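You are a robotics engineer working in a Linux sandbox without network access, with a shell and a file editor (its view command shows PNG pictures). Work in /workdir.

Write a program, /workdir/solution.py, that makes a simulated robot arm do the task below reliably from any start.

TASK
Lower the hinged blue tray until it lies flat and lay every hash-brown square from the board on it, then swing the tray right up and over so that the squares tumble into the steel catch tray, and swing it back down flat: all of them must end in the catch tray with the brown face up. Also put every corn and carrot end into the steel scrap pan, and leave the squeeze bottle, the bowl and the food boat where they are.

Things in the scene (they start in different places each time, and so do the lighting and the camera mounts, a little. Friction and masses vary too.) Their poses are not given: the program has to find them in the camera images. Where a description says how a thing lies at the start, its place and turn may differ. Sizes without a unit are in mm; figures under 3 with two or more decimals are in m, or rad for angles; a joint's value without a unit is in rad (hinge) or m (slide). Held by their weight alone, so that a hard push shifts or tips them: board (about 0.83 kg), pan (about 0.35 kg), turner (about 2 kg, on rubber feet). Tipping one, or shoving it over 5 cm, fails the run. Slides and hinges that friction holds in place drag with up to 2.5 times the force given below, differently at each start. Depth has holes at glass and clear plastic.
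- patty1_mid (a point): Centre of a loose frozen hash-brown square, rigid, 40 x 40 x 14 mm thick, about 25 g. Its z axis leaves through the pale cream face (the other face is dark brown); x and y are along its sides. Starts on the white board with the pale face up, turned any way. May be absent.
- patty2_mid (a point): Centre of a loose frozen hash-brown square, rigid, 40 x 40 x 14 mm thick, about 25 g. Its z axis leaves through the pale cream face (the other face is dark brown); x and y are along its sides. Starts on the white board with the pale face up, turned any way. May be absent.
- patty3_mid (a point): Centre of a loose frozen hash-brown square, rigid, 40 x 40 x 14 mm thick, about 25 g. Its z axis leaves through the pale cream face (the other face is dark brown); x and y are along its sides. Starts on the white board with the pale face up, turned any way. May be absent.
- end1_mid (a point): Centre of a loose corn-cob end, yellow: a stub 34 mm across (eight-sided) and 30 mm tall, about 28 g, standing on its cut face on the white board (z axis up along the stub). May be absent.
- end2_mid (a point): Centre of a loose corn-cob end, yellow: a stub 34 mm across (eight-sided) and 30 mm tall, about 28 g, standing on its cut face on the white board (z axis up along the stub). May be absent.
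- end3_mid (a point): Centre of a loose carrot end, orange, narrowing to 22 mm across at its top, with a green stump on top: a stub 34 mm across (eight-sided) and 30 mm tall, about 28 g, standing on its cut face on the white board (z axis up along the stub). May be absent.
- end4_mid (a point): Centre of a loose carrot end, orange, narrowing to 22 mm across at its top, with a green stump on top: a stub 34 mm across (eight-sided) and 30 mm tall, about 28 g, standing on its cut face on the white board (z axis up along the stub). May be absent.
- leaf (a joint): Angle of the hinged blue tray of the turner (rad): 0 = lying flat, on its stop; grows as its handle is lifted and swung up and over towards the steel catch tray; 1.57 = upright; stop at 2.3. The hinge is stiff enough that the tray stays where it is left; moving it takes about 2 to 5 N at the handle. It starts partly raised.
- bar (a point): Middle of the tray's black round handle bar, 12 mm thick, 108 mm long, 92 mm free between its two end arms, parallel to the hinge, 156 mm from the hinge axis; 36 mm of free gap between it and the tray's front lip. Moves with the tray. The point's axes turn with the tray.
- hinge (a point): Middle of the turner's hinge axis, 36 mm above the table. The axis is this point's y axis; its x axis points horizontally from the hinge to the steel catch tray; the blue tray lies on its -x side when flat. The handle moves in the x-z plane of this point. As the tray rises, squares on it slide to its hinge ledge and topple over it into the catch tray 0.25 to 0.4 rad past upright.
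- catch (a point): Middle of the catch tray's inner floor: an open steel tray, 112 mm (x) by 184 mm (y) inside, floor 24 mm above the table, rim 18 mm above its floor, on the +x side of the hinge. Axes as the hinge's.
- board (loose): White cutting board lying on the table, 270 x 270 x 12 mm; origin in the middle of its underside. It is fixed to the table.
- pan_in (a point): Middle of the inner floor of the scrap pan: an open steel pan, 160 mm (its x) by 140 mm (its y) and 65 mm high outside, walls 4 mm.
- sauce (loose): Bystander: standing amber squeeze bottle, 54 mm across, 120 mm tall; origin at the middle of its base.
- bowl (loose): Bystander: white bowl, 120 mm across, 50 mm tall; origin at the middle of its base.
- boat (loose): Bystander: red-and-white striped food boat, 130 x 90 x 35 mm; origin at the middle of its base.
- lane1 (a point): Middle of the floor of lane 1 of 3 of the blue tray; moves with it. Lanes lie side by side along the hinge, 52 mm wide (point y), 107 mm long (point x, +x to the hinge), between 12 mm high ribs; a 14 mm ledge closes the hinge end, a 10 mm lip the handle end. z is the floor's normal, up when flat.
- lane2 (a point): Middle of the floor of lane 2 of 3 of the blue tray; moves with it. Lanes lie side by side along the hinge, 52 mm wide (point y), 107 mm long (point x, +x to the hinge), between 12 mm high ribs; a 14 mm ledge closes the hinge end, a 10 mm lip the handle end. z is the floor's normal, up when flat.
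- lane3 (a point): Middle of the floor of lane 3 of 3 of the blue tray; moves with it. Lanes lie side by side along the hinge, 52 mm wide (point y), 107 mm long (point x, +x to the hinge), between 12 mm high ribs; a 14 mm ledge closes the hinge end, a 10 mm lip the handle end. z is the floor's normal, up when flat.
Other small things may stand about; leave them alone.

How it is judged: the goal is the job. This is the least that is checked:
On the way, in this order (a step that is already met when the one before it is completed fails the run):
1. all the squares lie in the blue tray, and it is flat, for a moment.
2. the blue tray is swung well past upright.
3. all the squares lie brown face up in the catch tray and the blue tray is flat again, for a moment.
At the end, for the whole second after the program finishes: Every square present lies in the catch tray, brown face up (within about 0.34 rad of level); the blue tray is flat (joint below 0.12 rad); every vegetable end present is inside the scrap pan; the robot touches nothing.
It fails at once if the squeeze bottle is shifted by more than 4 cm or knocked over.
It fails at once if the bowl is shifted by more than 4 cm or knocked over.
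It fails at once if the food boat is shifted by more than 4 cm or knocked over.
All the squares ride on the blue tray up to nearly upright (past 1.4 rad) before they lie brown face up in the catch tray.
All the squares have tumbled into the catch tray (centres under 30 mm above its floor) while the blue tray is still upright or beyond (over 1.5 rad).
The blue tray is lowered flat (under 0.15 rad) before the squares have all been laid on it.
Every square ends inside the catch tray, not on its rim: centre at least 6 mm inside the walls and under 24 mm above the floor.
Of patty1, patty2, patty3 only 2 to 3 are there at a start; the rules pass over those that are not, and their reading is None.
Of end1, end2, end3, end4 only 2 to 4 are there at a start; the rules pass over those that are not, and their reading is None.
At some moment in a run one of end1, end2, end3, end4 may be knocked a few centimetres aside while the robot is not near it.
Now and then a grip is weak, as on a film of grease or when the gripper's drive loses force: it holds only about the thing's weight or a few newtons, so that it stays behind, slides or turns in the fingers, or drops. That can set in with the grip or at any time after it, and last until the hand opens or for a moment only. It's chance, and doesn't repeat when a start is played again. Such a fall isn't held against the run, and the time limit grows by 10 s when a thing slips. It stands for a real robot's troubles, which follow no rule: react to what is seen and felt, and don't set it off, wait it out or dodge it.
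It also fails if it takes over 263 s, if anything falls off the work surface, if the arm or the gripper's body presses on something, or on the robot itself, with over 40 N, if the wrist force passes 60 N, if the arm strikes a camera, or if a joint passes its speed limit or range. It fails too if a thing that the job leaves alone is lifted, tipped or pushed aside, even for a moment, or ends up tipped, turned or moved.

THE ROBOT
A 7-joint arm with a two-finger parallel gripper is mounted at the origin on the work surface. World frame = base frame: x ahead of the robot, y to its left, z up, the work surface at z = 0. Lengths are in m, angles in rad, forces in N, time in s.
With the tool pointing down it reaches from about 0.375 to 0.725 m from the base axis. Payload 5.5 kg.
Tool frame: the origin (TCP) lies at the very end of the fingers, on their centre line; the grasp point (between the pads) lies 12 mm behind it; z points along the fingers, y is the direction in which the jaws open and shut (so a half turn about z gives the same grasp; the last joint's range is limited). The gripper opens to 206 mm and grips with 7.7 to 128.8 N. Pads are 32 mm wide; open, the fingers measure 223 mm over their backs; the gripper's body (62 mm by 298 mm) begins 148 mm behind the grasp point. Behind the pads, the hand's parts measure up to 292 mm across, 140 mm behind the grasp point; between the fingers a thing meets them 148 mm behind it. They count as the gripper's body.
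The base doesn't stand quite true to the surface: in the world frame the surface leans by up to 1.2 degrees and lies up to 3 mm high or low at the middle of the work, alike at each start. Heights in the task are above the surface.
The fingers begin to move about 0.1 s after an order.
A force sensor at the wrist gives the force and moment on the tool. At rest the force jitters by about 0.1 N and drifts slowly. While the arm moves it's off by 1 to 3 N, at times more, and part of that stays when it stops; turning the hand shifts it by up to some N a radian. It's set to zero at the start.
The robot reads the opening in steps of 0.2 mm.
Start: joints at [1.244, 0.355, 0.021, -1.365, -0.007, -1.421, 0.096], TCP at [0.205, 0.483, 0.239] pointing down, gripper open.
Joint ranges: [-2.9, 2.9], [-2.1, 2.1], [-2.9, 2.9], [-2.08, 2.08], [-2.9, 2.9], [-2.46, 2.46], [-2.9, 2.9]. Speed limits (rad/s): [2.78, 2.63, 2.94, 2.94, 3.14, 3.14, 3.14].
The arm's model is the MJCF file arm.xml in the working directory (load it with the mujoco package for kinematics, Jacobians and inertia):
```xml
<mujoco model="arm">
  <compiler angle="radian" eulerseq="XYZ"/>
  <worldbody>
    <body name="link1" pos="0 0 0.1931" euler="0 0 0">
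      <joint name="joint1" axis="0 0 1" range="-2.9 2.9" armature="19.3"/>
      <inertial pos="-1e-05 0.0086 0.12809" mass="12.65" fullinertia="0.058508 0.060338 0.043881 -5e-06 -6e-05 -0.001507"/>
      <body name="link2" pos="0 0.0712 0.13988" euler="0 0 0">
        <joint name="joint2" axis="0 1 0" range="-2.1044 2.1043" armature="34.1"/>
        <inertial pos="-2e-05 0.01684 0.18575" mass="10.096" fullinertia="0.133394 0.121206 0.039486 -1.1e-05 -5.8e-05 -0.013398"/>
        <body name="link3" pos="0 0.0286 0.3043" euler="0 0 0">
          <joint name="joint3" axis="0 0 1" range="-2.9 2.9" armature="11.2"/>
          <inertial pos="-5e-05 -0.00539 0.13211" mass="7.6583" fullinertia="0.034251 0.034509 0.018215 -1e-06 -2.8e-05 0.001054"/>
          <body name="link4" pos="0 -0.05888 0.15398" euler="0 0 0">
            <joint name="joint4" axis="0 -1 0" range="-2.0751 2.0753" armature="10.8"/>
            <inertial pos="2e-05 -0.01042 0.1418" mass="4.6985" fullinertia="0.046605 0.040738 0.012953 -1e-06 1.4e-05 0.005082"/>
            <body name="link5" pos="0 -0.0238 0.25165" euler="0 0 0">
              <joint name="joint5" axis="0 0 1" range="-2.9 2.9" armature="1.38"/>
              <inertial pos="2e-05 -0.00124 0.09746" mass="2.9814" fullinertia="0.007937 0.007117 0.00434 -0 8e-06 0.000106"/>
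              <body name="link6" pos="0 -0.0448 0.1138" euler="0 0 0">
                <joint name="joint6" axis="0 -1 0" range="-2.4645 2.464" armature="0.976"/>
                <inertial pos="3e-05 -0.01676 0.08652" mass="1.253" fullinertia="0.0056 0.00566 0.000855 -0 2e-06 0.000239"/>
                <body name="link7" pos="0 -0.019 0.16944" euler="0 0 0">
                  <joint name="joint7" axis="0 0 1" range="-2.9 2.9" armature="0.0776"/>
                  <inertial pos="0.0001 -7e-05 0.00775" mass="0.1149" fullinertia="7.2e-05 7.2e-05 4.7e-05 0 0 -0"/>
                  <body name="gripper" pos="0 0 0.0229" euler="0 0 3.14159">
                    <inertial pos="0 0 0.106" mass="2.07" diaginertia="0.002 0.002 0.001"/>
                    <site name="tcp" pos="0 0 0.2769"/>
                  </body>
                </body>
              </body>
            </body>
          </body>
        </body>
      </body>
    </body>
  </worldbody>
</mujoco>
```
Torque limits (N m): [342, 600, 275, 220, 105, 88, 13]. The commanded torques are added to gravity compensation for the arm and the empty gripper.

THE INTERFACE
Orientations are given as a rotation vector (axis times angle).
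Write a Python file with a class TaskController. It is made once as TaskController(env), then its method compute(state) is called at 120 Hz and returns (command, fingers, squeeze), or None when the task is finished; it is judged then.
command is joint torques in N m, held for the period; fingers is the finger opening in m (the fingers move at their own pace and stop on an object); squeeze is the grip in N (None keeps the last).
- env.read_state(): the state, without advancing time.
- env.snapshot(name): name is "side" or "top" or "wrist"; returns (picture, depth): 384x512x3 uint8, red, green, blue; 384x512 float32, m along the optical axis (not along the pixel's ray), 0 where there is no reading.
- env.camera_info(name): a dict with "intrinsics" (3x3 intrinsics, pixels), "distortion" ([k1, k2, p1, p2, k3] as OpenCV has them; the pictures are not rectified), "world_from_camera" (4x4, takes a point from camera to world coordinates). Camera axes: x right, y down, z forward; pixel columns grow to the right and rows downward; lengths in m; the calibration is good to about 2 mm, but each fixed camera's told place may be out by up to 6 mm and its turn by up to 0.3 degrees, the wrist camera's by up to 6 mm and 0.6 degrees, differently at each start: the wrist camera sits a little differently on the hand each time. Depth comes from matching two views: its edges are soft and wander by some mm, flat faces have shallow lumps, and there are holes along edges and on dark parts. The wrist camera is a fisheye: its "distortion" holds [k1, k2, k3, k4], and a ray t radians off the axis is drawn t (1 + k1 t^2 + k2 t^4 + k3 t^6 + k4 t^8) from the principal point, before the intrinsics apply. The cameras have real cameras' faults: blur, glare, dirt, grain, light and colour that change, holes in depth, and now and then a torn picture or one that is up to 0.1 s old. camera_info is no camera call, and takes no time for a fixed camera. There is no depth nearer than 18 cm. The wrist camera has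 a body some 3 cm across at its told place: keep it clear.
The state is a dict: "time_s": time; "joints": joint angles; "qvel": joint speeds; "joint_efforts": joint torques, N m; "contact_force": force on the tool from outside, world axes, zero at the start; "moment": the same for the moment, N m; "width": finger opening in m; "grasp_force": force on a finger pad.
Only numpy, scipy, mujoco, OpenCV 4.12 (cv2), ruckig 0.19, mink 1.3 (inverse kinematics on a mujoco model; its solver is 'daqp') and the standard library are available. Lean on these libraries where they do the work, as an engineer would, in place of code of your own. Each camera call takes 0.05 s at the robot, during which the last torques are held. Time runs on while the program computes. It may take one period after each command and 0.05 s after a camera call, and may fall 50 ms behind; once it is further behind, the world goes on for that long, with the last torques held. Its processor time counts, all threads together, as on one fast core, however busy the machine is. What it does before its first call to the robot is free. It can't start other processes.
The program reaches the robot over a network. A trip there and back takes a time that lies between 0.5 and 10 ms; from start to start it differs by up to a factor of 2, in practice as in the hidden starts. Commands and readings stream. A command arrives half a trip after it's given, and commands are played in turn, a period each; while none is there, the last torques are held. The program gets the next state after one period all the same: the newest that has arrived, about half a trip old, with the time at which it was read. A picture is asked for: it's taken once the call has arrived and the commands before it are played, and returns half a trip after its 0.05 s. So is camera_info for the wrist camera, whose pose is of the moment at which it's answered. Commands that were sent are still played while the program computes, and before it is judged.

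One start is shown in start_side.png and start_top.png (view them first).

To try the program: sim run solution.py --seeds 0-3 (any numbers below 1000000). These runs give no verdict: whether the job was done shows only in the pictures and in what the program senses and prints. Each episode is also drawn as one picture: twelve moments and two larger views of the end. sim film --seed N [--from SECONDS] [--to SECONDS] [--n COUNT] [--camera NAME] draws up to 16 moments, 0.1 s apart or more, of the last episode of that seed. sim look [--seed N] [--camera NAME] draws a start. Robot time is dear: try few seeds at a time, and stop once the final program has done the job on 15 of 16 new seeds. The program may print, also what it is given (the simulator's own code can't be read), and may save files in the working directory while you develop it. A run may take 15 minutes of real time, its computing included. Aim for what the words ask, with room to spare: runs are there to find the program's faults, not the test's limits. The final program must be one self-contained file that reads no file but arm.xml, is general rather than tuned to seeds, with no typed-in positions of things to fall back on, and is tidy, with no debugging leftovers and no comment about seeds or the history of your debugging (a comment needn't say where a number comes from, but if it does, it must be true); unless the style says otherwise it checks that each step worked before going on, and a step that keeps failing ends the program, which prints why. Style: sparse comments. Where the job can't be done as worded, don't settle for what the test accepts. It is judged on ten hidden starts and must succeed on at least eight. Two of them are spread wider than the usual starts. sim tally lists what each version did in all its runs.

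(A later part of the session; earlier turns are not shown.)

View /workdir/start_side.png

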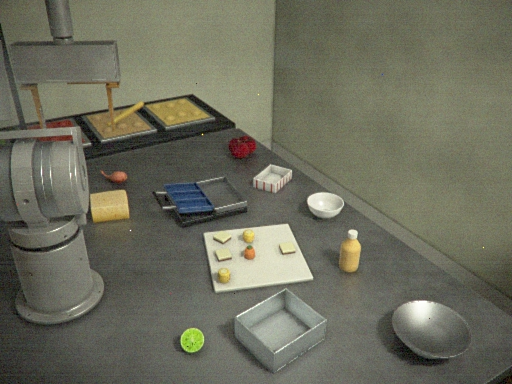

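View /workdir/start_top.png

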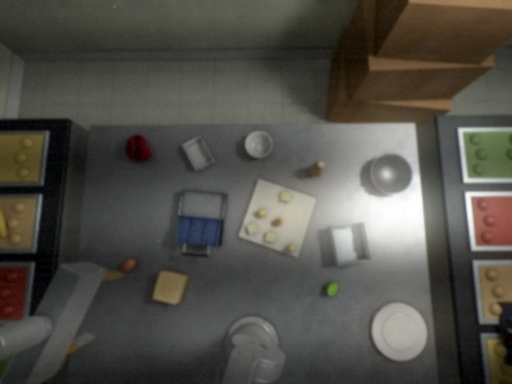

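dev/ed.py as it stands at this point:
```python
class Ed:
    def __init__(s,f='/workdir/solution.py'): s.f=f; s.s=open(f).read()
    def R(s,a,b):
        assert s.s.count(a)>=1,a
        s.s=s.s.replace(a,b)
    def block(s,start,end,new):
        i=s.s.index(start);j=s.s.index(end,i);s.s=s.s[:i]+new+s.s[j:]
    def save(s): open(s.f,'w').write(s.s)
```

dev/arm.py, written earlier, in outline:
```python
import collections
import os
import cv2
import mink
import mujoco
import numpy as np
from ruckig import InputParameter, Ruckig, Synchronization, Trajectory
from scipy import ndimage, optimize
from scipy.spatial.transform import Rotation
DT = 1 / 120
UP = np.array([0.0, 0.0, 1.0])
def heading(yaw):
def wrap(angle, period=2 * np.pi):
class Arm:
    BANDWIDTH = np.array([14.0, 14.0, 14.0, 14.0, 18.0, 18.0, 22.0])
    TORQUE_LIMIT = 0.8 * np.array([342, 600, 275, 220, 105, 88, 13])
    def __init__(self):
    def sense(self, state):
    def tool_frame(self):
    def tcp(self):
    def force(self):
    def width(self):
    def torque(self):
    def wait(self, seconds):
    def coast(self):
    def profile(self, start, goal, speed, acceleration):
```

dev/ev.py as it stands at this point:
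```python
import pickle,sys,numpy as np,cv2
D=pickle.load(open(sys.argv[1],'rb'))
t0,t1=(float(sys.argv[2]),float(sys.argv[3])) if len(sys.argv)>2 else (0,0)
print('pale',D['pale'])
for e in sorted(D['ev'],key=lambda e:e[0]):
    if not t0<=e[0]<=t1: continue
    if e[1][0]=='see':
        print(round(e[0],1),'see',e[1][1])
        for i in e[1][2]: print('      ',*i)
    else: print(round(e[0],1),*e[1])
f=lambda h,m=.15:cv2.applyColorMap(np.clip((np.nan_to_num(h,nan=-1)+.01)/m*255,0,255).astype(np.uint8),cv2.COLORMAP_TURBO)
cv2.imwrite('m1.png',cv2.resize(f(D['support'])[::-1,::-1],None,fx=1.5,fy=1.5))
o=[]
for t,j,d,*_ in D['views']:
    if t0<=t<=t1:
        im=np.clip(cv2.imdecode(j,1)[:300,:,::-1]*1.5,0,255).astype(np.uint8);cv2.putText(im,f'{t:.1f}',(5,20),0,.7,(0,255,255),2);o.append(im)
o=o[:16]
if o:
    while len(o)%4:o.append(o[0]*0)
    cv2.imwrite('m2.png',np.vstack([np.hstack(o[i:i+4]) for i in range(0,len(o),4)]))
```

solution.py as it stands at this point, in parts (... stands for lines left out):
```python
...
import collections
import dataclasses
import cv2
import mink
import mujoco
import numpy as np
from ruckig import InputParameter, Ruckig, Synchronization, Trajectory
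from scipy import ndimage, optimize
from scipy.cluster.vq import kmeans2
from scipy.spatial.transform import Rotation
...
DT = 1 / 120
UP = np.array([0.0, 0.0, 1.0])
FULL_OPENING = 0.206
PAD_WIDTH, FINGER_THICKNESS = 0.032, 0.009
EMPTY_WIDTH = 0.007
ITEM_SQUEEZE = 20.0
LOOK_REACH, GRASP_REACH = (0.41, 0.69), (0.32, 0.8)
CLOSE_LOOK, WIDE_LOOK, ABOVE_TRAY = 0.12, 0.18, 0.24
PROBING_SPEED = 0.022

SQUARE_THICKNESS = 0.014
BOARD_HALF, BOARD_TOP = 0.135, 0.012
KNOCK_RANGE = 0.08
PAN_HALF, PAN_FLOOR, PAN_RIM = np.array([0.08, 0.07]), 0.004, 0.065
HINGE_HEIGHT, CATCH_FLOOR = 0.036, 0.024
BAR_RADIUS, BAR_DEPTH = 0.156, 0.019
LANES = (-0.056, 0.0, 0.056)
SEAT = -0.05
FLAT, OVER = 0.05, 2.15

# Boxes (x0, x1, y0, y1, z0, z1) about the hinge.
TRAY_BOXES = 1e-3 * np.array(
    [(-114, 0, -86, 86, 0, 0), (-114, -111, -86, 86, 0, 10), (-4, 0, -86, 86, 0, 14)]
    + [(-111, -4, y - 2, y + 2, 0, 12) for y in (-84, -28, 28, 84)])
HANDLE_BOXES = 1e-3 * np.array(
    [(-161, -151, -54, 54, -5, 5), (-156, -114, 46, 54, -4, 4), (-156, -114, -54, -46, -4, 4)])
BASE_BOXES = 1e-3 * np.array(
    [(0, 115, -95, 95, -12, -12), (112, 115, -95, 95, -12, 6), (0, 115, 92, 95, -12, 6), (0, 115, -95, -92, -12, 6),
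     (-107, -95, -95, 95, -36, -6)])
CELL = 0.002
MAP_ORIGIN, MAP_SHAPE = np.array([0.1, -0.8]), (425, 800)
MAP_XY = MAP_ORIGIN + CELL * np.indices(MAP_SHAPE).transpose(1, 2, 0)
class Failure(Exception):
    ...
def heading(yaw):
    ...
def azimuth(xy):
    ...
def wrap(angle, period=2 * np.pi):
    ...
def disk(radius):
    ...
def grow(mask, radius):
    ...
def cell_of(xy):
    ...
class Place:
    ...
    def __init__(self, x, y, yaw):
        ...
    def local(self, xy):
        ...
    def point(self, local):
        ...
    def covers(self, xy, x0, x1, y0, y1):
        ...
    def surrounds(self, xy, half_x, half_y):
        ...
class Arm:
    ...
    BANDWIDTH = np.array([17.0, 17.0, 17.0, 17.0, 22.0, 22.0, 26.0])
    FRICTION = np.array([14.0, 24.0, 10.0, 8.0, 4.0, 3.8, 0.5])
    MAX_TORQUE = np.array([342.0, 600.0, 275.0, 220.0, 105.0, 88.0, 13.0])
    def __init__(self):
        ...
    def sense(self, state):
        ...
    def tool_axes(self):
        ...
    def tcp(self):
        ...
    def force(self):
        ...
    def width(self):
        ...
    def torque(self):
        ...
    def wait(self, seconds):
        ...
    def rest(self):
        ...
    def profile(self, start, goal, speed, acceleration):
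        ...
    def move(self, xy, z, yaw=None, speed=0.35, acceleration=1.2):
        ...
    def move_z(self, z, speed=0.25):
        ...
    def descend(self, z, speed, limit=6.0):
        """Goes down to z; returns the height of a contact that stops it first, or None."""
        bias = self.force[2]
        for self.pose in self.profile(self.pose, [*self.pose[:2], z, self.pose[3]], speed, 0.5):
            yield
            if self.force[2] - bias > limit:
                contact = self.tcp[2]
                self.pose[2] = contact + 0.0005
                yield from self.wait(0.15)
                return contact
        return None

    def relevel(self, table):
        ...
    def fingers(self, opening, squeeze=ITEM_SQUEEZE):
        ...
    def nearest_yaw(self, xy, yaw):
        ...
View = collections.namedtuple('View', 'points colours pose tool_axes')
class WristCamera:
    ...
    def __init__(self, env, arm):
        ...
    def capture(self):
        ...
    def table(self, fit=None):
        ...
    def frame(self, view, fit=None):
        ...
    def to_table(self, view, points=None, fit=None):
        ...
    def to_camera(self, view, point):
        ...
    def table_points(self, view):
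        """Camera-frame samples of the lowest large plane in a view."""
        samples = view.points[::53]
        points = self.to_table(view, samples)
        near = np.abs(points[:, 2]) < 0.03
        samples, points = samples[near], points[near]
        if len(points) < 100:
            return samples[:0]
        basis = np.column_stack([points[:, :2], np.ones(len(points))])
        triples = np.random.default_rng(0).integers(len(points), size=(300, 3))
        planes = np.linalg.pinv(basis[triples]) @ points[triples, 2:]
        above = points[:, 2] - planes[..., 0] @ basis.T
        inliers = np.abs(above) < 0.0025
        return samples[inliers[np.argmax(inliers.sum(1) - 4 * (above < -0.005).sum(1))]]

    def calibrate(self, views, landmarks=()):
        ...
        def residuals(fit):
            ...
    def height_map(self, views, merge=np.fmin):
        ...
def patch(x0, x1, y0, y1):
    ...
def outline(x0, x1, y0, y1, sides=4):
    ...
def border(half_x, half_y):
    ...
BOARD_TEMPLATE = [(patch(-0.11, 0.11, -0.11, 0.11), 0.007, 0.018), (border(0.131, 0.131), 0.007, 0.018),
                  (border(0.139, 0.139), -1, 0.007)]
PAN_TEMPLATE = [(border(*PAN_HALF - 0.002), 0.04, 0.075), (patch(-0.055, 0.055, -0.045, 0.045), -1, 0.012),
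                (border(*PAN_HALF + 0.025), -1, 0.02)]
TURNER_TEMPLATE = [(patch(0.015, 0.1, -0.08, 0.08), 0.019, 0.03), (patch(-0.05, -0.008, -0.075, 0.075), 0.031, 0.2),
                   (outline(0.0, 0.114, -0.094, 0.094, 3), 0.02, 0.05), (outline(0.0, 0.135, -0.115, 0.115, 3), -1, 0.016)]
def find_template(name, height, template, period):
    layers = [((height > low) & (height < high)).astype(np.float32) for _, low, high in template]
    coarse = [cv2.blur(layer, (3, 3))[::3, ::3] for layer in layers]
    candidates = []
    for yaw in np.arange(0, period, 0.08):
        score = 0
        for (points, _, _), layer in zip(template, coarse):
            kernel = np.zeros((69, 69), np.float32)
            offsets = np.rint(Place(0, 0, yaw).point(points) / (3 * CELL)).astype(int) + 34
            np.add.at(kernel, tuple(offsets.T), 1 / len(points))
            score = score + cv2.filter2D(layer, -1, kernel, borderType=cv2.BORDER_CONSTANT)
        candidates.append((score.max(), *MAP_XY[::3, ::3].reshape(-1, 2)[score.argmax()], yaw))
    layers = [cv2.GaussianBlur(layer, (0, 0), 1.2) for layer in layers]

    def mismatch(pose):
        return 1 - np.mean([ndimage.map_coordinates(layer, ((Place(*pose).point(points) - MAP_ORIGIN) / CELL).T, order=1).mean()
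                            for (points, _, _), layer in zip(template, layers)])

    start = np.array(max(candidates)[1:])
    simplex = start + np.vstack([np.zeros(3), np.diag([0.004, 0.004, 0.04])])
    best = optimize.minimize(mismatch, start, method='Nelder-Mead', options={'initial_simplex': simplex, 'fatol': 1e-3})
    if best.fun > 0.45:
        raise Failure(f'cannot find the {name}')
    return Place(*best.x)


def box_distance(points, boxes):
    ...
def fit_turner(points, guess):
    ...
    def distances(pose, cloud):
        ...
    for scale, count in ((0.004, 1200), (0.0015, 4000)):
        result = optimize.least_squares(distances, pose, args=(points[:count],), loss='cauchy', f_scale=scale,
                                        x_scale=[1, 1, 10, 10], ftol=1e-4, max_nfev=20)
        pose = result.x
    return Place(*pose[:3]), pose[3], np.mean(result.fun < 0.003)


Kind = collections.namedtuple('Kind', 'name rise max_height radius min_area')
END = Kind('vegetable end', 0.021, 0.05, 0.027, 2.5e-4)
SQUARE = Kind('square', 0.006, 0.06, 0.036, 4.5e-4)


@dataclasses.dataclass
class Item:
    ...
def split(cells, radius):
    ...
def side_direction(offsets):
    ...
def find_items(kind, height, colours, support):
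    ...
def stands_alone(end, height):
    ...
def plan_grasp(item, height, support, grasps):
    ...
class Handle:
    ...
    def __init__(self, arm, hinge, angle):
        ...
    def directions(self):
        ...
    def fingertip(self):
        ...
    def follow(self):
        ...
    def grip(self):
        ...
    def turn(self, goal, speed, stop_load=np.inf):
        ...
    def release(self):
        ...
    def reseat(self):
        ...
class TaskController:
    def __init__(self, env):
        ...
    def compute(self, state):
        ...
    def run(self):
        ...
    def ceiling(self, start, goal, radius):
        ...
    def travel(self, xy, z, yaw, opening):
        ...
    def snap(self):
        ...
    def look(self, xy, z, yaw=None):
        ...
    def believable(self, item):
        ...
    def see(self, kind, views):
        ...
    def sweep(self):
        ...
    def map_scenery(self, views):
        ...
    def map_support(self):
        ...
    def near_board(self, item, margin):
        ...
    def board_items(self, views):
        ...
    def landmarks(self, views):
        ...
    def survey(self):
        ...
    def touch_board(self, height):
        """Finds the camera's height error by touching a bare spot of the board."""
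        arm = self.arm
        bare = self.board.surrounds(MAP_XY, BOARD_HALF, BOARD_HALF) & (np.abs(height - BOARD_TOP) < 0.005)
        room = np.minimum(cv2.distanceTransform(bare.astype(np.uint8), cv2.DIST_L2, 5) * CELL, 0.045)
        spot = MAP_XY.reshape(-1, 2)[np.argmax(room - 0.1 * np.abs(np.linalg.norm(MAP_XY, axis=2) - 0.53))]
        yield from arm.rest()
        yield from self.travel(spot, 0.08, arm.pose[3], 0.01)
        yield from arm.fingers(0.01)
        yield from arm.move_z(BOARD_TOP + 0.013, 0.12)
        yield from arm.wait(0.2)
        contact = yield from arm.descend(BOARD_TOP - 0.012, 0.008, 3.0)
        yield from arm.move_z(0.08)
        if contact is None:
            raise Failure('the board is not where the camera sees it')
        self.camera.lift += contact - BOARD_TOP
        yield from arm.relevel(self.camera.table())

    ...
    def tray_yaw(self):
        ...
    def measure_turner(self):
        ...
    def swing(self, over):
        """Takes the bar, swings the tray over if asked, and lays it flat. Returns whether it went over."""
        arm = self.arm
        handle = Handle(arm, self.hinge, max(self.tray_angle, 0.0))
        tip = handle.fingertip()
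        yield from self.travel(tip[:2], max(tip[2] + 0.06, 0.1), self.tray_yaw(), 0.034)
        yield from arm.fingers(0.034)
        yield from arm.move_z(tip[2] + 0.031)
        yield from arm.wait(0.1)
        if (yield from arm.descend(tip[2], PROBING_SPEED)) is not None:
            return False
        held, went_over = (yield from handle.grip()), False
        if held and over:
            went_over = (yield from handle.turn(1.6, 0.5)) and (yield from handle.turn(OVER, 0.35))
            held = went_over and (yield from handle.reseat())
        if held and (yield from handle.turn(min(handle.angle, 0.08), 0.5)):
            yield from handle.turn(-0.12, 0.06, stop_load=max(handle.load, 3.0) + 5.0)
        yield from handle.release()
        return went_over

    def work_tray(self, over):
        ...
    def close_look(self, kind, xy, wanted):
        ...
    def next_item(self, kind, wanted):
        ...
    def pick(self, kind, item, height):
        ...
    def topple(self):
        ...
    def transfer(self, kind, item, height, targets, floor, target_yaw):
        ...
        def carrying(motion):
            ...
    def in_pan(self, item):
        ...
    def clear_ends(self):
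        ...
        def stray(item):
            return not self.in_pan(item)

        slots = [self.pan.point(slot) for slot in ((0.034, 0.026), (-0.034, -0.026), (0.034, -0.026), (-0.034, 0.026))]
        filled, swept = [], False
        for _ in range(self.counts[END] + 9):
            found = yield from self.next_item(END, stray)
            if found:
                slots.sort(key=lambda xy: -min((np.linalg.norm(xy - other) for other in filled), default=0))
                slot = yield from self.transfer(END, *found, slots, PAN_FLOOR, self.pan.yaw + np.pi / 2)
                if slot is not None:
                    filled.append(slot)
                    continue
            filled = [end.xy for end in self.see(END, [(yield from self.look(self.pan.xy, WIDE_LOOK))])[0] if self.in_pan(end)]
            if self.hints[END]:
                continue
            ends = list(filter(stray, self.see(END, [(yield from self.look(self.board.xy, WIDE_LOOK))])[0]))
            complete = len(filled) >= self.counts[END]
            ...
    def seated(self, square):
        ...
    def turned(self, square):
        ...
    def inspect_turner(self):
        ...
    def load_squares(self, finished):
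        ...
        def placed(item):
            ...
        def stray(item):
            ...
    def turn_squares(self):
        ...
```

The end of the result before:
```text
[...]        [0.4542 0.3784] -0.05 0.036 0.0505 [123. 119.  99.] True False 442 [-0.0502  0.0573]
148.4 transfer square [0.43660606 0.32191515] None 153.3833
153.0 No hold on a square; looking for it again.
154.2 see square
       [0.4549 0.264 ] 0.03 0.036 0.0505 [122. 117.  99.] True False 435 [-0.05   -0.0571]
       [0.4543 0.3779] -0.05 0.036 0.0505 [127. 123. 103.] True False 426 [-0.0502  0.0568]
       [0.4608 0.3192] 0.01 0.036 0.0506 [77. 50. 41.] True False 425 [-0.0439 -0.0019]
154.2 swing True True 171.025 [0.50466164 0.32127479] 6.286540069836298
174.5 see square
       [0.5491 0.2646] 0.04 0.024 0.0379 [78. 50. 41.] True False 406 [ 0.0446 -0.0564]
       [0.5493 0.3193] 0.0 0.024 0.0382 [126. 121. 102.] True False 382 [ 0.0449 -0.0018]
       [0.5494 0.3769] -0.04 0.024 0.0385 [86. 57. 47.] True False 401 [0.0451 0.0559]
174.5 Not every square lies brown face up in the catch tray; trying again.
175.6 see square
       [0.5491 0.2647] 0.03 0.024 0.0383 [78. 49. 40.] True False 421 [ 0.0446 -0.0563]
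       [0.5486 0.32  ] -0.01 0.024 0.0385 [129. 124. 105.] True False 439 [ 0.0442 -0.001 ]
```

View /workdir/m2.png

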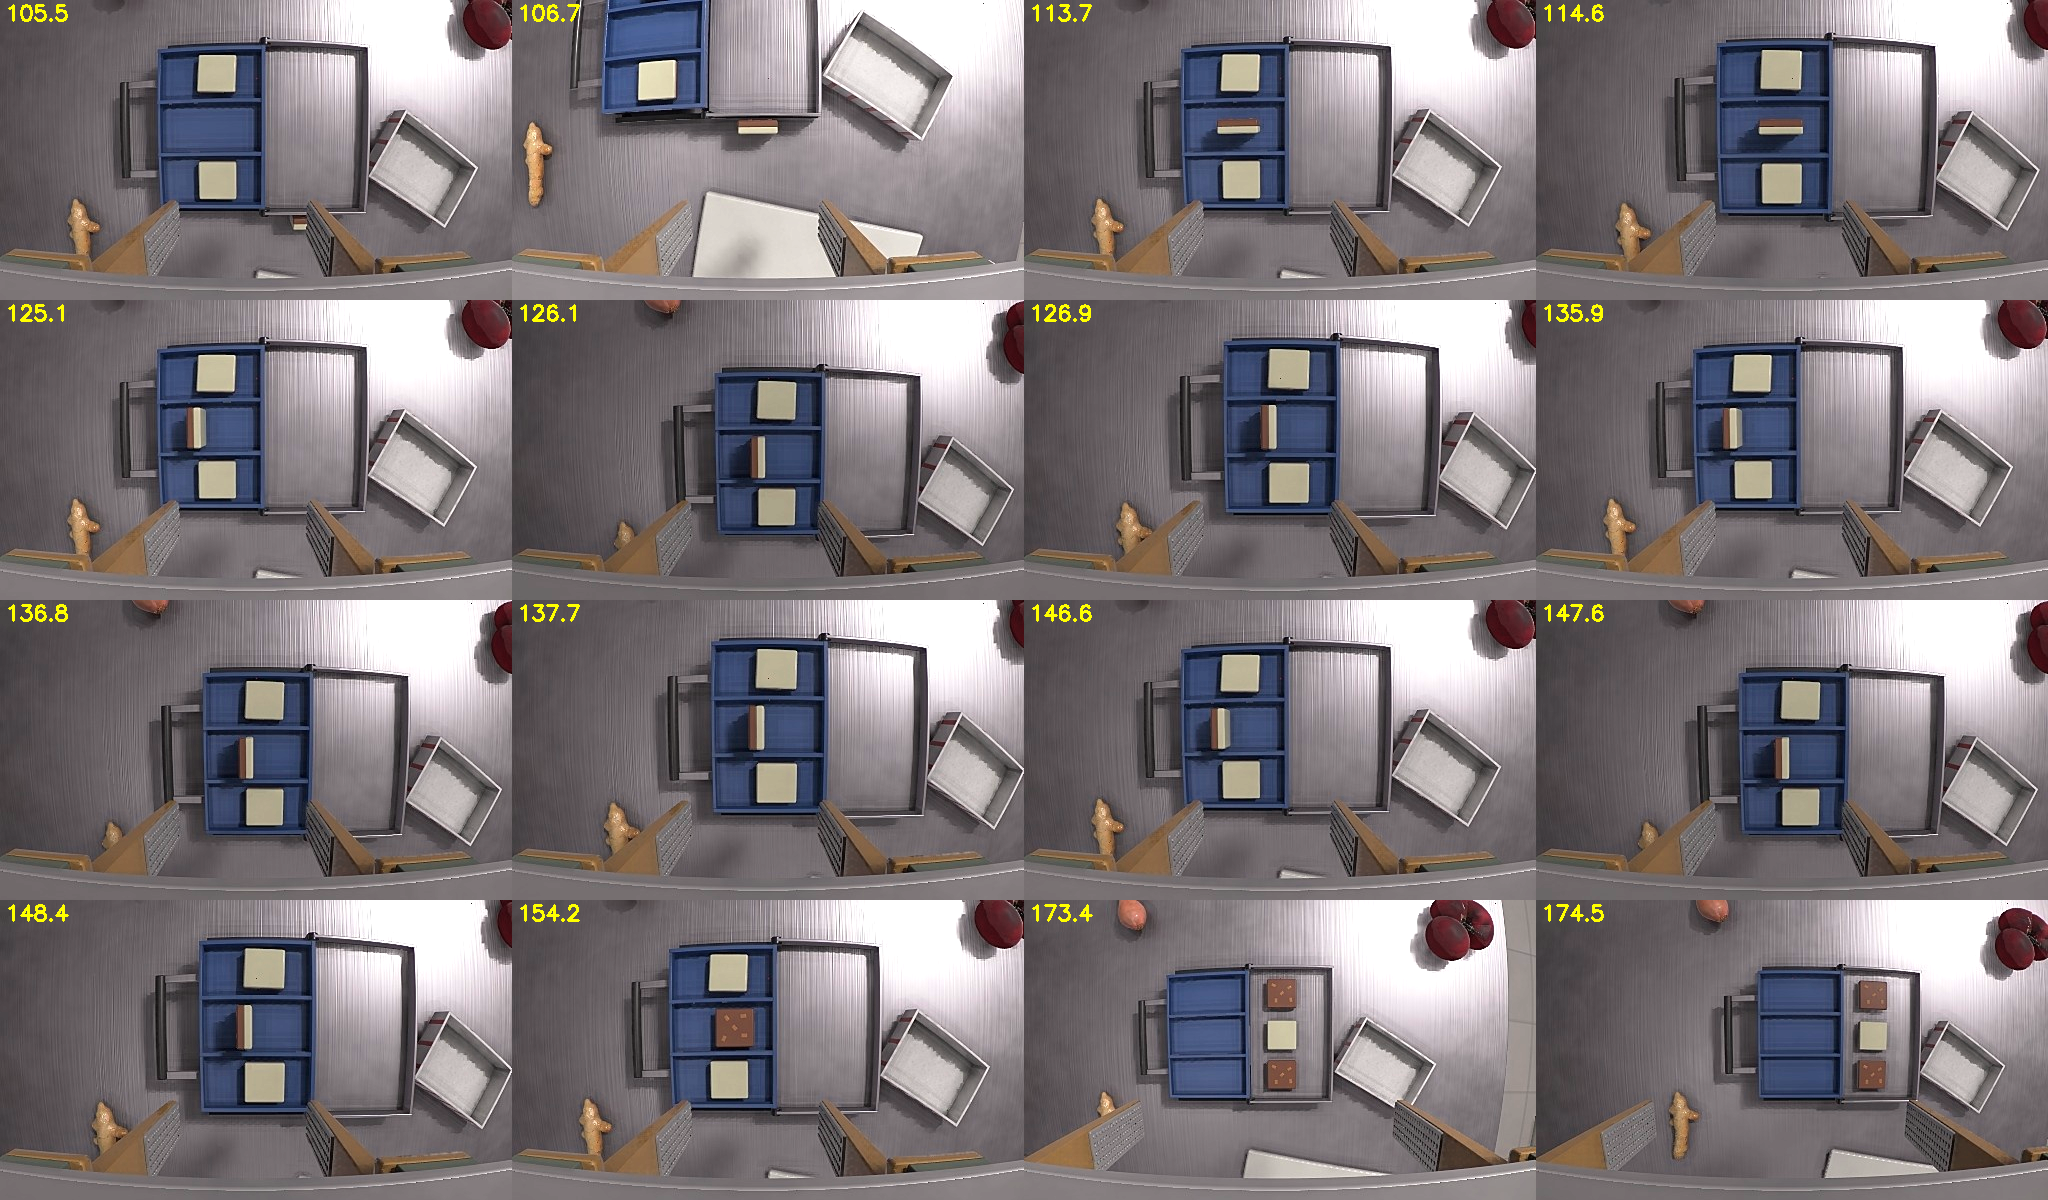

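```bash
cd /workdir; python - <<'E'
import pickle,glob,numpy as np
np.set_printoptions(precision=1,suppress=True,linewidth=200)
for f in sorted(glob.glob('data/r_*')):
    D=pickle.load(open(f,'rb'));L=D['log']
    F=L[:,8:11];m=np.array([np.median(F[max(0,i-2):i+3],axis=0) for i in range(len(F))]);d=np.linalg.norm(F-m,axis=1)
    print(f[7:12],'spikes',[(round(L[i,0],1),round(d[i])) for i in np.where(d>7)[0]].__repr__().replace('np.float64',''))
    for t,e in D['ev']:
        if e[0]=='transfer':
            k=L[(L[:,0]>t)&(L[:,0]<e[4])&(L[:,13]==0)][36:]
            if len(k)>30:
                n=np.linalg.norm(k[:,8:11]-k[0,8:11],axis=1);i=n.argmax()
                if n[i]>9: print('   ',e[1],i,len(k),'z',k[i,7].round(3),n[max(0,i-3):i+4])
E
```

```text
15007 spikes [((0.0), 8), ((0.0), 24), ((0.0), 16), ((0.0), 11), ((20.8), 11), ((20.8), 11), ((20.8), 14), ((20.8), 16), ((20.8), 11), ((20.9), 8), ((106.0), 8), ((106.0), 19), ((106.0), 7)]
15083 spikes [((0.0), 8), ((0.0), 25), ((0.0), 11), ((0.1), 13), ((20.5), 14), ((20.5), 19), ((20.5), 9), ((20.5), 12), ((20.5), 10), ((20.6), 16), ((20.6), 13), ((32.6), 8), ((126.6), 8), ((126.7), 16), ((126.7), 11), ((138.1), 10), ((138.1), 21), ((138.1), 10)]
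15553 spikes [((0.0), 8), ((0.0), 24), ((0.0), 16), ((0.0), 11), ((21.0), 20), ((21.1), 10), ((21.1), 14), ((21.1), 16), ((21.1), 10), ((21.1), 7), ((88.6), 11), ((88.7), 15), ((88.7), 8), ((88.7), 13), ((110.8), 18), ((110.8), 16), ((111.8), 9), ((117.6), 10)]
    square 462 476 z 0.045 [ 3.7 10.2 15.3 15.5  9.1 10.3  8.5]
15822 spikes [((0.0), 7), ((0.0), 24), ((0.0), 16), ((0.0), 11), ((21.4), 10), ((21.4), 11), ((21.4), 14), ((21.4), 15), ((21.5), 11), ((21.5), 8), ((33.0), 7), ((33.1), 11), ((82.2), 15), ((82.2), 12), ((82.2), 10), ((82.3), 10), ((93.8), 13), ((93.8), 14), ((94.8), 15)]
    square 501 519 z 0.044 [ 1.   1.   8.6 24.2 14.   8.2 14.4]
15830 spikes [((0.0), 8), ((0.0), 24), ((0.0), 16), ((0.0), 11), ((9.5), 11), ((9.6), 24), ((9.6), 19), ((9.6), 7), ((9.6), 11), ((20.0), 14), ((20.0), 11), ((20.0), 14), ((20.0), 16), ((20.0), 11), ((20.1), 8), ((32.3), 7), ((101.9), 18), ((101.9), 16), ((108.5), 12)]
15845 spikes [((0.0), 8), ((0.0), 24), ((0.0), 16), ((0.0), 11), ((20.5), 17), ((20.6), 12), ((20.6), 15), ((20.6), 17), ((20.6), 11), ((104.0), 18), ((104.0), 12), ((105.0), 7), ((110.6), 11)]
16266 spikes [((0.0), 8), ((0.0), 24), ((0.0), 16), ((0.0), 11), ((21.4), 15), ((21.4), 12), ((21.4), 15), ((21.4), 17), ((21.4), 11), ((98.2), 18), ((98.2), 15), ((98.2), 10), ((98.2), 7), ((108.4), 8), ((108.4), 11), ((116.1), 9), ((116.1), 16), ((116.1), 7)]
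16535 spikes [((0.0), 8), ((0.0), 24), ((0.0), 16), ((0.0), 11), ((21.8), 11), ((21.8), 10), ((21.8), 15), ((21.8), 16), ((21.9), 11), ((21.9), 9), ((30.3), 9), ((97.8), 14), ((97.8), 14), ((104.6), 11), ((104.6), 11)]
16553 spikes [((0.0), 8), ((0.0), 24), ((0.0), 16), ((0.0), 10), ((21.5), 16), ((21.5), 9), ((21.5), 14), ((21.5), 16), ((21.5), 11), ((21.5), 8), ((70.5), 8), ((70.5), 14), ((70.5), 8), ((70.5), 12), ((70.5), 9), ((70.5), 13), ((70.5), 9), ((92.3), 18), ((92.3), 15), ((99.2), 15)]
    square 383 401 z 0.043 [ 0.5  0.6  8.8 15.9  2.3  8.6 15. ]
16596 spikes [((0.0), 8), ((0.0), 25), ((0.0), 11), ((0.1), 13), ((21.2), 12), ((21.2), 20), ((21.2), 8), ((21.2), 12), ((21.2), 9), ((21.2), 14), ((21.2), 12), ((33.1), 15), ((120.0), 11), ((121.0), 9), ((126.9), 9), ((126.9), 24), ((126.9), 11)]
16628 spikes [((0.0), 8), ((0.0), 24), ((0.0), 16), ((0.0), 11), ((19.8), 18), ((19.9), 10), ((19.9), 14), ((19.9), 16), ((19.9), 10), ((19.9), 7), ((32.1), 10), ((121.5), 11), ((128.4), 8), ((128.4), 18)]
16996 spikes [((0.0), 8), ((0.0), 24), ((0.0), 16), ((0.0), 10), ((21.0), 17), ((21.0), 10), ((21.0), 14), ((21.1), 15), ((21.1), 11), ((21.1), 8), ((32.2), 10), ((114.8), 19), ((114.8), 15), ((121.7), 15)]
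17269 spikes [((0.0), 8), ((0.0), 24), ((0.0), 16), ((0.0), 11), ((21.5), 19), ((21.5), 8), ((21.5), 15), ((21.5), 15), ((21.6), 10), ((21.6), 8), ((30.0), 10), ((90.3), 17), ((90.3), 8), ((90.8), 9), ((90.8), 18), ((90.8), 10), ((90.9), 8), ((98.1), 11), ((103.3), 7), ((103.3), 12), ((110.1), 9), ((110.1), 12), ((110.1), 11)]
17497 spikes [((0.0), 7), ((0.0), 24), ((0.0), 16), ((0.0), 11), ((21.3), 11), ((21.3), 10), ((21.3), 14), ((21.3), 16), ((21.3), 11), ((21.3), 8), ((33.0), 15), ((47.1), 20), ((47.1), 12), ((47.1), 12), ((47.1), 18), ((47.1), 15), ((47.1), 9), ((95.8), 12), ((95.9), 14), ((119.7), 7), ((125.7), 13), ((125.7), 14), ((132.7), 7), ((155.8), 14), ((155.8), 14), ((162.7), 9)]
    vegetable end 562 580 z 0.012 [ 0.7  0.7  0.2 20.1  3.5 10.9 15.8]
17997 spikes [((0.0), 8), ((0.0), 24), ((0.0), 16), ((0.0), 11), ((21.5), 8), ((21.5), 18), ((21.5), 8), ((21.5), 11), ((21.5), 14), ((21.5), 16), ((21.5), 10), ((76.1), 12), ((76.1), 14), ((76.1), 10), ((80.8), 10), ((80.8), 12), ((80.8), 9), ((80.8), 10), ((85.5), 11), ((85.5), 12), ((85.5), 9), ((85.5), 11), ((132.8), 11), ((132.8), 18), ((132.8), 14), ((132.8), 13), ((133.6), 11), ((141.9), 10), ((142.0), 14), ((142.0), 12), ((147.9), 8), ((147.9), 9), ((147.9), 18), ((147.9), 10), ((147.9), 14), ((147.9), 8), ((153.8), 11), ((153.8), 7), ((153.8), 16), ((153.8), 9), ((153.8), 14), ((153.8), 8), ((159.7), 11), ((159.7), 15), ((159.7), 7), ((159.7), 12), ((164.6), 11), ((164.6), 16), ((164.7), 12), ((170.6), 10), ((170.6), 14), ((170.6), 8), ((170.6), 14), ((176.5), 11), ((176.6), 16), ((176.6), 7), ((176.6), 12), ((182.5), 12), ((182.5), 15), ((182.5), 9), ((182.5), 13), ((182.5), 7)]
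    square 23 338 z 0.05 [ 8.   7.4  7.8 17.7 12.6  9.5 12.5]
18325 spikes [((0.0), 8), ((0.0), 24), ((0.0), 16), ((0.0), 11), ((21.4), 18), ((21.4), 10), ((21.4), 14), ((21.4), 17), ((21.4), 11), ((83.3), 20), ((83.3), 13), ((83.3), 13), ((83.3), 17), ((83.3), 17), ((83.3), 10), ((151.2), 18), ((151.2), 15), ((158.1), 14)]
    vegetable end 480 498 z 0.01 [ 0.7  0.8  0.5 20.7 11.7  8.9 15.8]
18542 spikes [((0.0), 8), ((0.0), 24), ((0.0), 16), ((0.0), 11), ((20.6), 11), ((20.7), 11), ((20.7), 14), ((20.7), 17), ((20.7), 11), ((20.7), 8), ((32.5), 8), ((125.1), 12), ((125.1), 8), ((125.1), 17), ((125.1), 8), ((130.3), 12), ((130.3), 15), ((130.3), 11), ((130.3), 12), ((135.5), 12), ((135.6), 8), ((135.6), 17), ((135.6), 9), ((135.6), 7), ((140.8), 12), ((140.8), 8), ((140.8), 16), ((140.8), 7), ((146.0), 12), ((146.0), 7), ((146.0), 17), ((146.0), 9), ((146.0), 8), ((151.2), 12), ((151.2), 7), ((151.2), 16)]
18756 spikes [((0.0), 8), ((0.0), 24), ((0.0), 16), ((0.0), 11), ((20.7), 13), ((20.7), 11), ((20.7), 14), ((20.7), 17), ((20.7), 11), ((20.8), 8), ((29.9), 8), ((32.6), 9), ((59.3), 21), ((59.4), 12), ((59.4), 13), ((59.4), 18), ((59.4), 18), ((59.4), 9), ((109.6), 15), ((109.7), 13), ((110.1), 13), ((110.2), 11), ((136.3), 8)]
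    vegetable end 605 623 z 0.01 [ 1.2  1.1  0.9 21.3 10.9  9.1 15.2]
    square 31 429 z 0.028 [45.7 45.4 45.6 46.  45.8 45.5 45. ]
19273 spikes [((0.0), 8), ((0.0), 24), ((0.0), 16), ((0.0), 11), ((21.2), 19), ((21.3), 11), ((21.3), 14), ((21.3), 16), ((21.3), 10), ((21.3), 7), ((30.4), 8), ((97.1), 8), ((112.1), 12), ((112.1), 10), ((112.1), 11), ((112.1), 15), ((112.1), 10), ((112.1), 8), ((163.9), 17), ((163.9), 14), ((170.8), 13), ((195.1), 15), ((195.1), 13), ((202.0), 14)]
    square 296 311 z 0.061 [13.3  5.6  8.3 14.6  9.7 10.7  6.8]
```

```bash
cd /workdir; python - <<'E'
import sys;sys.path.insert(0,'dev')
from ed import Ed
e=Ed();R=e.R;block=e.block
block("    def topple(self","    def transfer(",'''    def topple(self):
        """Tips over a square that stands on its edge between the fingers; a level push would only slide it."""
        arm, along = self.arm, self.hinge.axes[0]
        yield from arm.move_z(HINGE_HEIGHT + 0.02, 0.1)
        yield from arm.fingers(0.08)
        yield from arm.move(arm.pose[:2] - 0.031 * along, arm.pose[2], speed=0.08)
        yield from arm.move(arm.pose[:2] - 0.024 * along, arm.pose[2] + 0.026, speed=0.04)

''')
e.save()
E
cat solution.py dev/tail.py dev/fault2.py > dev/f4.py; sim run dev/f4.py --seeds 3 | grep -v '] turner'; python dev/ev.py $(ls -t data/r_*|head -1) 103 200 >/dev/null; awk 'length>125' solution.py; python -m pyflakes solution.py 2>&1 | head
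```

View /workdir/m2.png

```text
seed 3: ran (152.8 s, 3.88 s of it while the program computed)
  peaks (forces smoothed over 0.04 s; joint_speed as a share of its limit): {'wrist_N': 14.08, 'joint_speed': 0.71}
  printed:
    [  14.9] Found 3 squares and 2 vegetable ends.
    [  22.4] fit [ 0.0036  0.0044  0.0028 -0.0007  0.0005 -0.0178 -0.0023  0.0029] lift -0.0026 board [ 0.6016 -0.0162] pan [ 0.4093 -0.3822]
    [  66.9] INJECT ((0.05, -0.1), 0.046)
    [ 150.2] Done: the squares are turned and the ends are in the pan.
    /workdir/data/r_19760_947.pkl
seed 3 drawn, picture: /workdir/pics/film_24_3.png
1 run
        return 1 - np.mean([ndimage.map_coordinates(layer, ((Place(*pose).point(points) - MAP_ORIGIN) / CELL).T, order=1).mean()
            filled = [end.xy for end in self.see(END, [(yield from self.look(self.pan.xy, WIDE_LOOK))])[0] if self.in_pan(end)]
```

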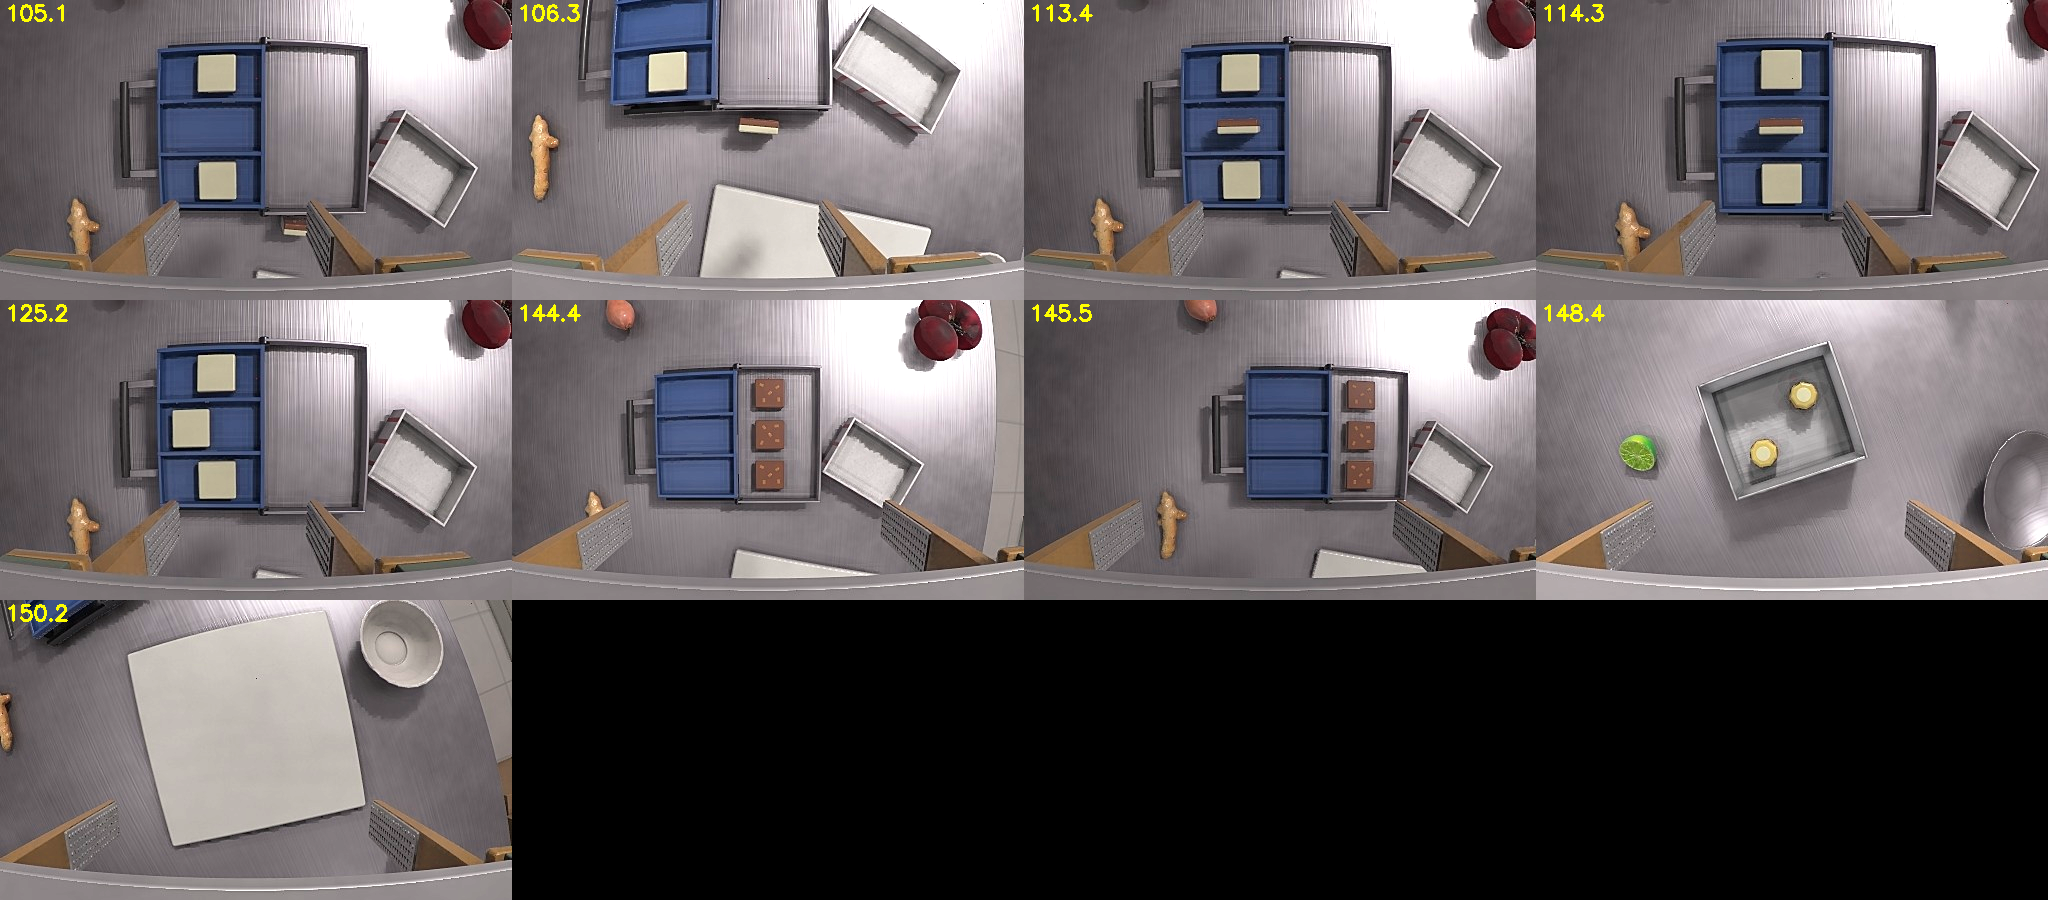

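```bash
cd /workdir; python - <<'E'
import sys;sys.path.insert(0,'dev')
from ed import Ed
e=Ed();R=e.R;block=e.block
block("    def mismatch(pose):","    start = np.array(max(candidates)",'''    def mismatch(pose):
        spots = [(Place(*pose).point(points) - MAP_ORIGIN).T / CELL for points, _, _ in template]
        return 1 - np.mean([ndimage.map_coordinates(*pair, order=1).mean() for pair in zip(layers, spots)])

''')
R("""            filled = [end.xy for end in self.see(END, [(yield from self.look(self.pan.xy, WIDE_LOOK))])[0] if self.in_pan(end)]
""","""            view = yield from self.look(self.pan.xy, WIDE_LOOK)
            filled = [end.xy for end in self.see(END, [view])[0] if self.in_pan(end)]
""")
R("""            ends = list(filter(stray, self.see(END, [(yield from self.look(self.board.xy, WIDE_LOOK))])[0]))
""","""            view = yield from self.look(self.board.xy, WIDE_LOOK)
            ends = list(filter(stray, self.see(END, [view])[0]))
""")
R("        bias = self.force[2]\n","        yield from self.wait(0.1)\n        bias = self.force[2]\n")
R("        yield from arm.move_z(tip[2] + 0.031)\n        yield from arm.wait(0.1)\n","        yield from arm.move_z(tip[2] + 0.031)\n")
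R("0.013, 0.12)\n        yield from arm.wait(0.2)\n","0.013, 0.12)\n        yield from arm.wait(0.1)\n")
R("Camera-frame samples of the lowest large plane in a view.","Camera-frame samples of the table: the largest plane with little below it.")
R("Kind = collections","# A kind's blob is what rises that far above its support, with at most that radius.\nKind = collections")
R("BAR_RADIUS, BAR_DEPTH = 0.156, 0.019","BAR_RADIUS, BAR_DEPTH = 0.156, 0.019  # from the hinge, from the fingertips")
R("SEAT = -0.05","SEAT = -0.05  # along a lane, from the hinge")
e.save()
E
sed -n 1,60p solution.py; md5sum solution.py; sim run solution.py --seeds 100-103
```

```text
"""Turns the hash-brown squares over with the hinged tray and clears the vegetable ends into the pan.

Things are found in height maps from the wrist camera, whose mount is calibrated at the start.
Positions are in the table frame: the world frame, levelled to the measured work surface.
"""
import collections
import dataclasses

import cv2
import mink
import mujoco
import numpy as np
from ruckig import InputParameter, Ruckig, Synchronization, Trajectory
from scipy import ndimage, optimize
from scipy.cluster.vq import kmeans2
from scipy.spatial.transform import Rotation

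cv2.setNumThreads(1)

DT = 1 / 120
UP = np.array([0.0, 0.0, 1.0])

FULL_OPENING = 0.206
PAD_WIDTH, FINGER_THICKNESS = 0.032, 0.009
EMPTY_WIDTH = 0.007
ITEM_SQUEEZE = 20.0
LOOK_REACH, GRASP_REACH = (0.41, 0.69), (0.32, 0.8)
CLOSE_LOOK, WIDE_LOOK, ABOVE_TRAY = 0.12, 0.18, 0.24
PROBING_SPEED = 0.022

SQUARE_THICKNESS = 0.014
BOARD_HALF, BOARD_TOP = 0.135, 0.012
KNOCK_RANGE = 0.08
PAN_HALF, PAN_FLOOR, PAN_RIM = np.array([0.08, 0.07]), 0.004, 0.065
HINGE_HEIGHT, CATCH_FLOOR = 0.036, 0.024
BAR_RADIUS, BAR_DEPTH = 0.156, 0.019  # from the hinge, from the fingertips
LANES = (-0.056, 0.0, 0.056)
SEAT = -0.05  # along a lane, from the hinge
FLAT, OVER = 0.05, 2.15

# Boxes (x0, x1, y0, y1, z0, z1) about the hinge.
TRAY_BOXES = 1e-3 * np.array(
    [(-114, 0, -86, 86, 0, 0), (-114, -111, -86, 86, 0, 10), (-4, 0, -86, 86, 0, 14)]
    + [(-111, -4, y - 2, y + 2, 0, 12) for y in (-84, -28, 28, 84)])
HANDLE_BOXES = 1e-3 * np.array(
    [(-161, -151, -54, 54, -5, 5), (-156, -114, 46, 54, -4, 4), (-156, -114, -54, -46, -4, 4)])
BASE_BOXES = 1e-3 * np.array(
    [(0, 115, -95, 95, -12, -12), (112, 115, -95, 95, -12, 6), (0, 115, 92, 95, -12, 6), (0, 115, -95, -92, -12, 6),
     (-107, -95, -95, 95, -36, -6)])

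CELL = 0.002
MAP_ORIGIN, MAP_SHAPE = np.array([0.1, -0.8]), (425, 800)
MAP_XY = MAP_ORIGIN + CELL * np.indices(MAP_SHAPE).transpose(1, 2, 0)


class Failure(Exception):
    pass


def heading(yaw):
a84a7b040d7df5ee61742049abb729d6  solution.py
seed 100: ran (114.94 s, 3.78 s of it while the program computed)
  peaks (forces smoothed over 0.04 s; joint_speed as a share of its limit): {'wrist_N': 12.16, 'joint_speed': 0.56}
  printed:
    Found 2 squares and 2 vegetable ends.
    Done: the squares are turned and the ends are in the pan.
seed 101: ran (139.19 s, 3.6 s of it while the program computed)
  peaks (forces smoothed over 0.04 s; joint_speed as a share of its limit): {'wrist_N': 13.0, 'joint_speed': 0.61}
  printed:
    Found 3 squares and 3 vegetable ends.
    Done: the squares are turned and the ends are in the pan.
seed 102: ran (136.92 s, 3.71 s of it while the program computed)
  peaks (forces smoothed over 0.04 s; joint_speed as a share of its limit): {'wrist_N': 13.33, 'joint_speed': 0.56}
  printed:
    Found 2 squares and 4 vegetable ends.
    Done: the squares are turned and the ends are in the pan.
seed 103: ran (127.91 s, 3.52 s of it while the program computed)
  peaks (forces smoothed over 0.04 s; joint_speed as a share of its limit): {'wrist_N': 9.71, 'joint_speed': 0.6}
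  printed:
    Found 3 squares and 2 vegetable ends.
    Done: the squares are turned and the ends are in the pan.
seed 100 drawn, picture: /workdir/pics/film_28_100.png
seed 101 drawn, picture: /workdir/pics/film_28_101.png
seed 102 drawn, picture: /workdir/pics/film_28_102.png
seed 103 drawn, picture: /workdir/pics/film_28_103.png
4 run
```

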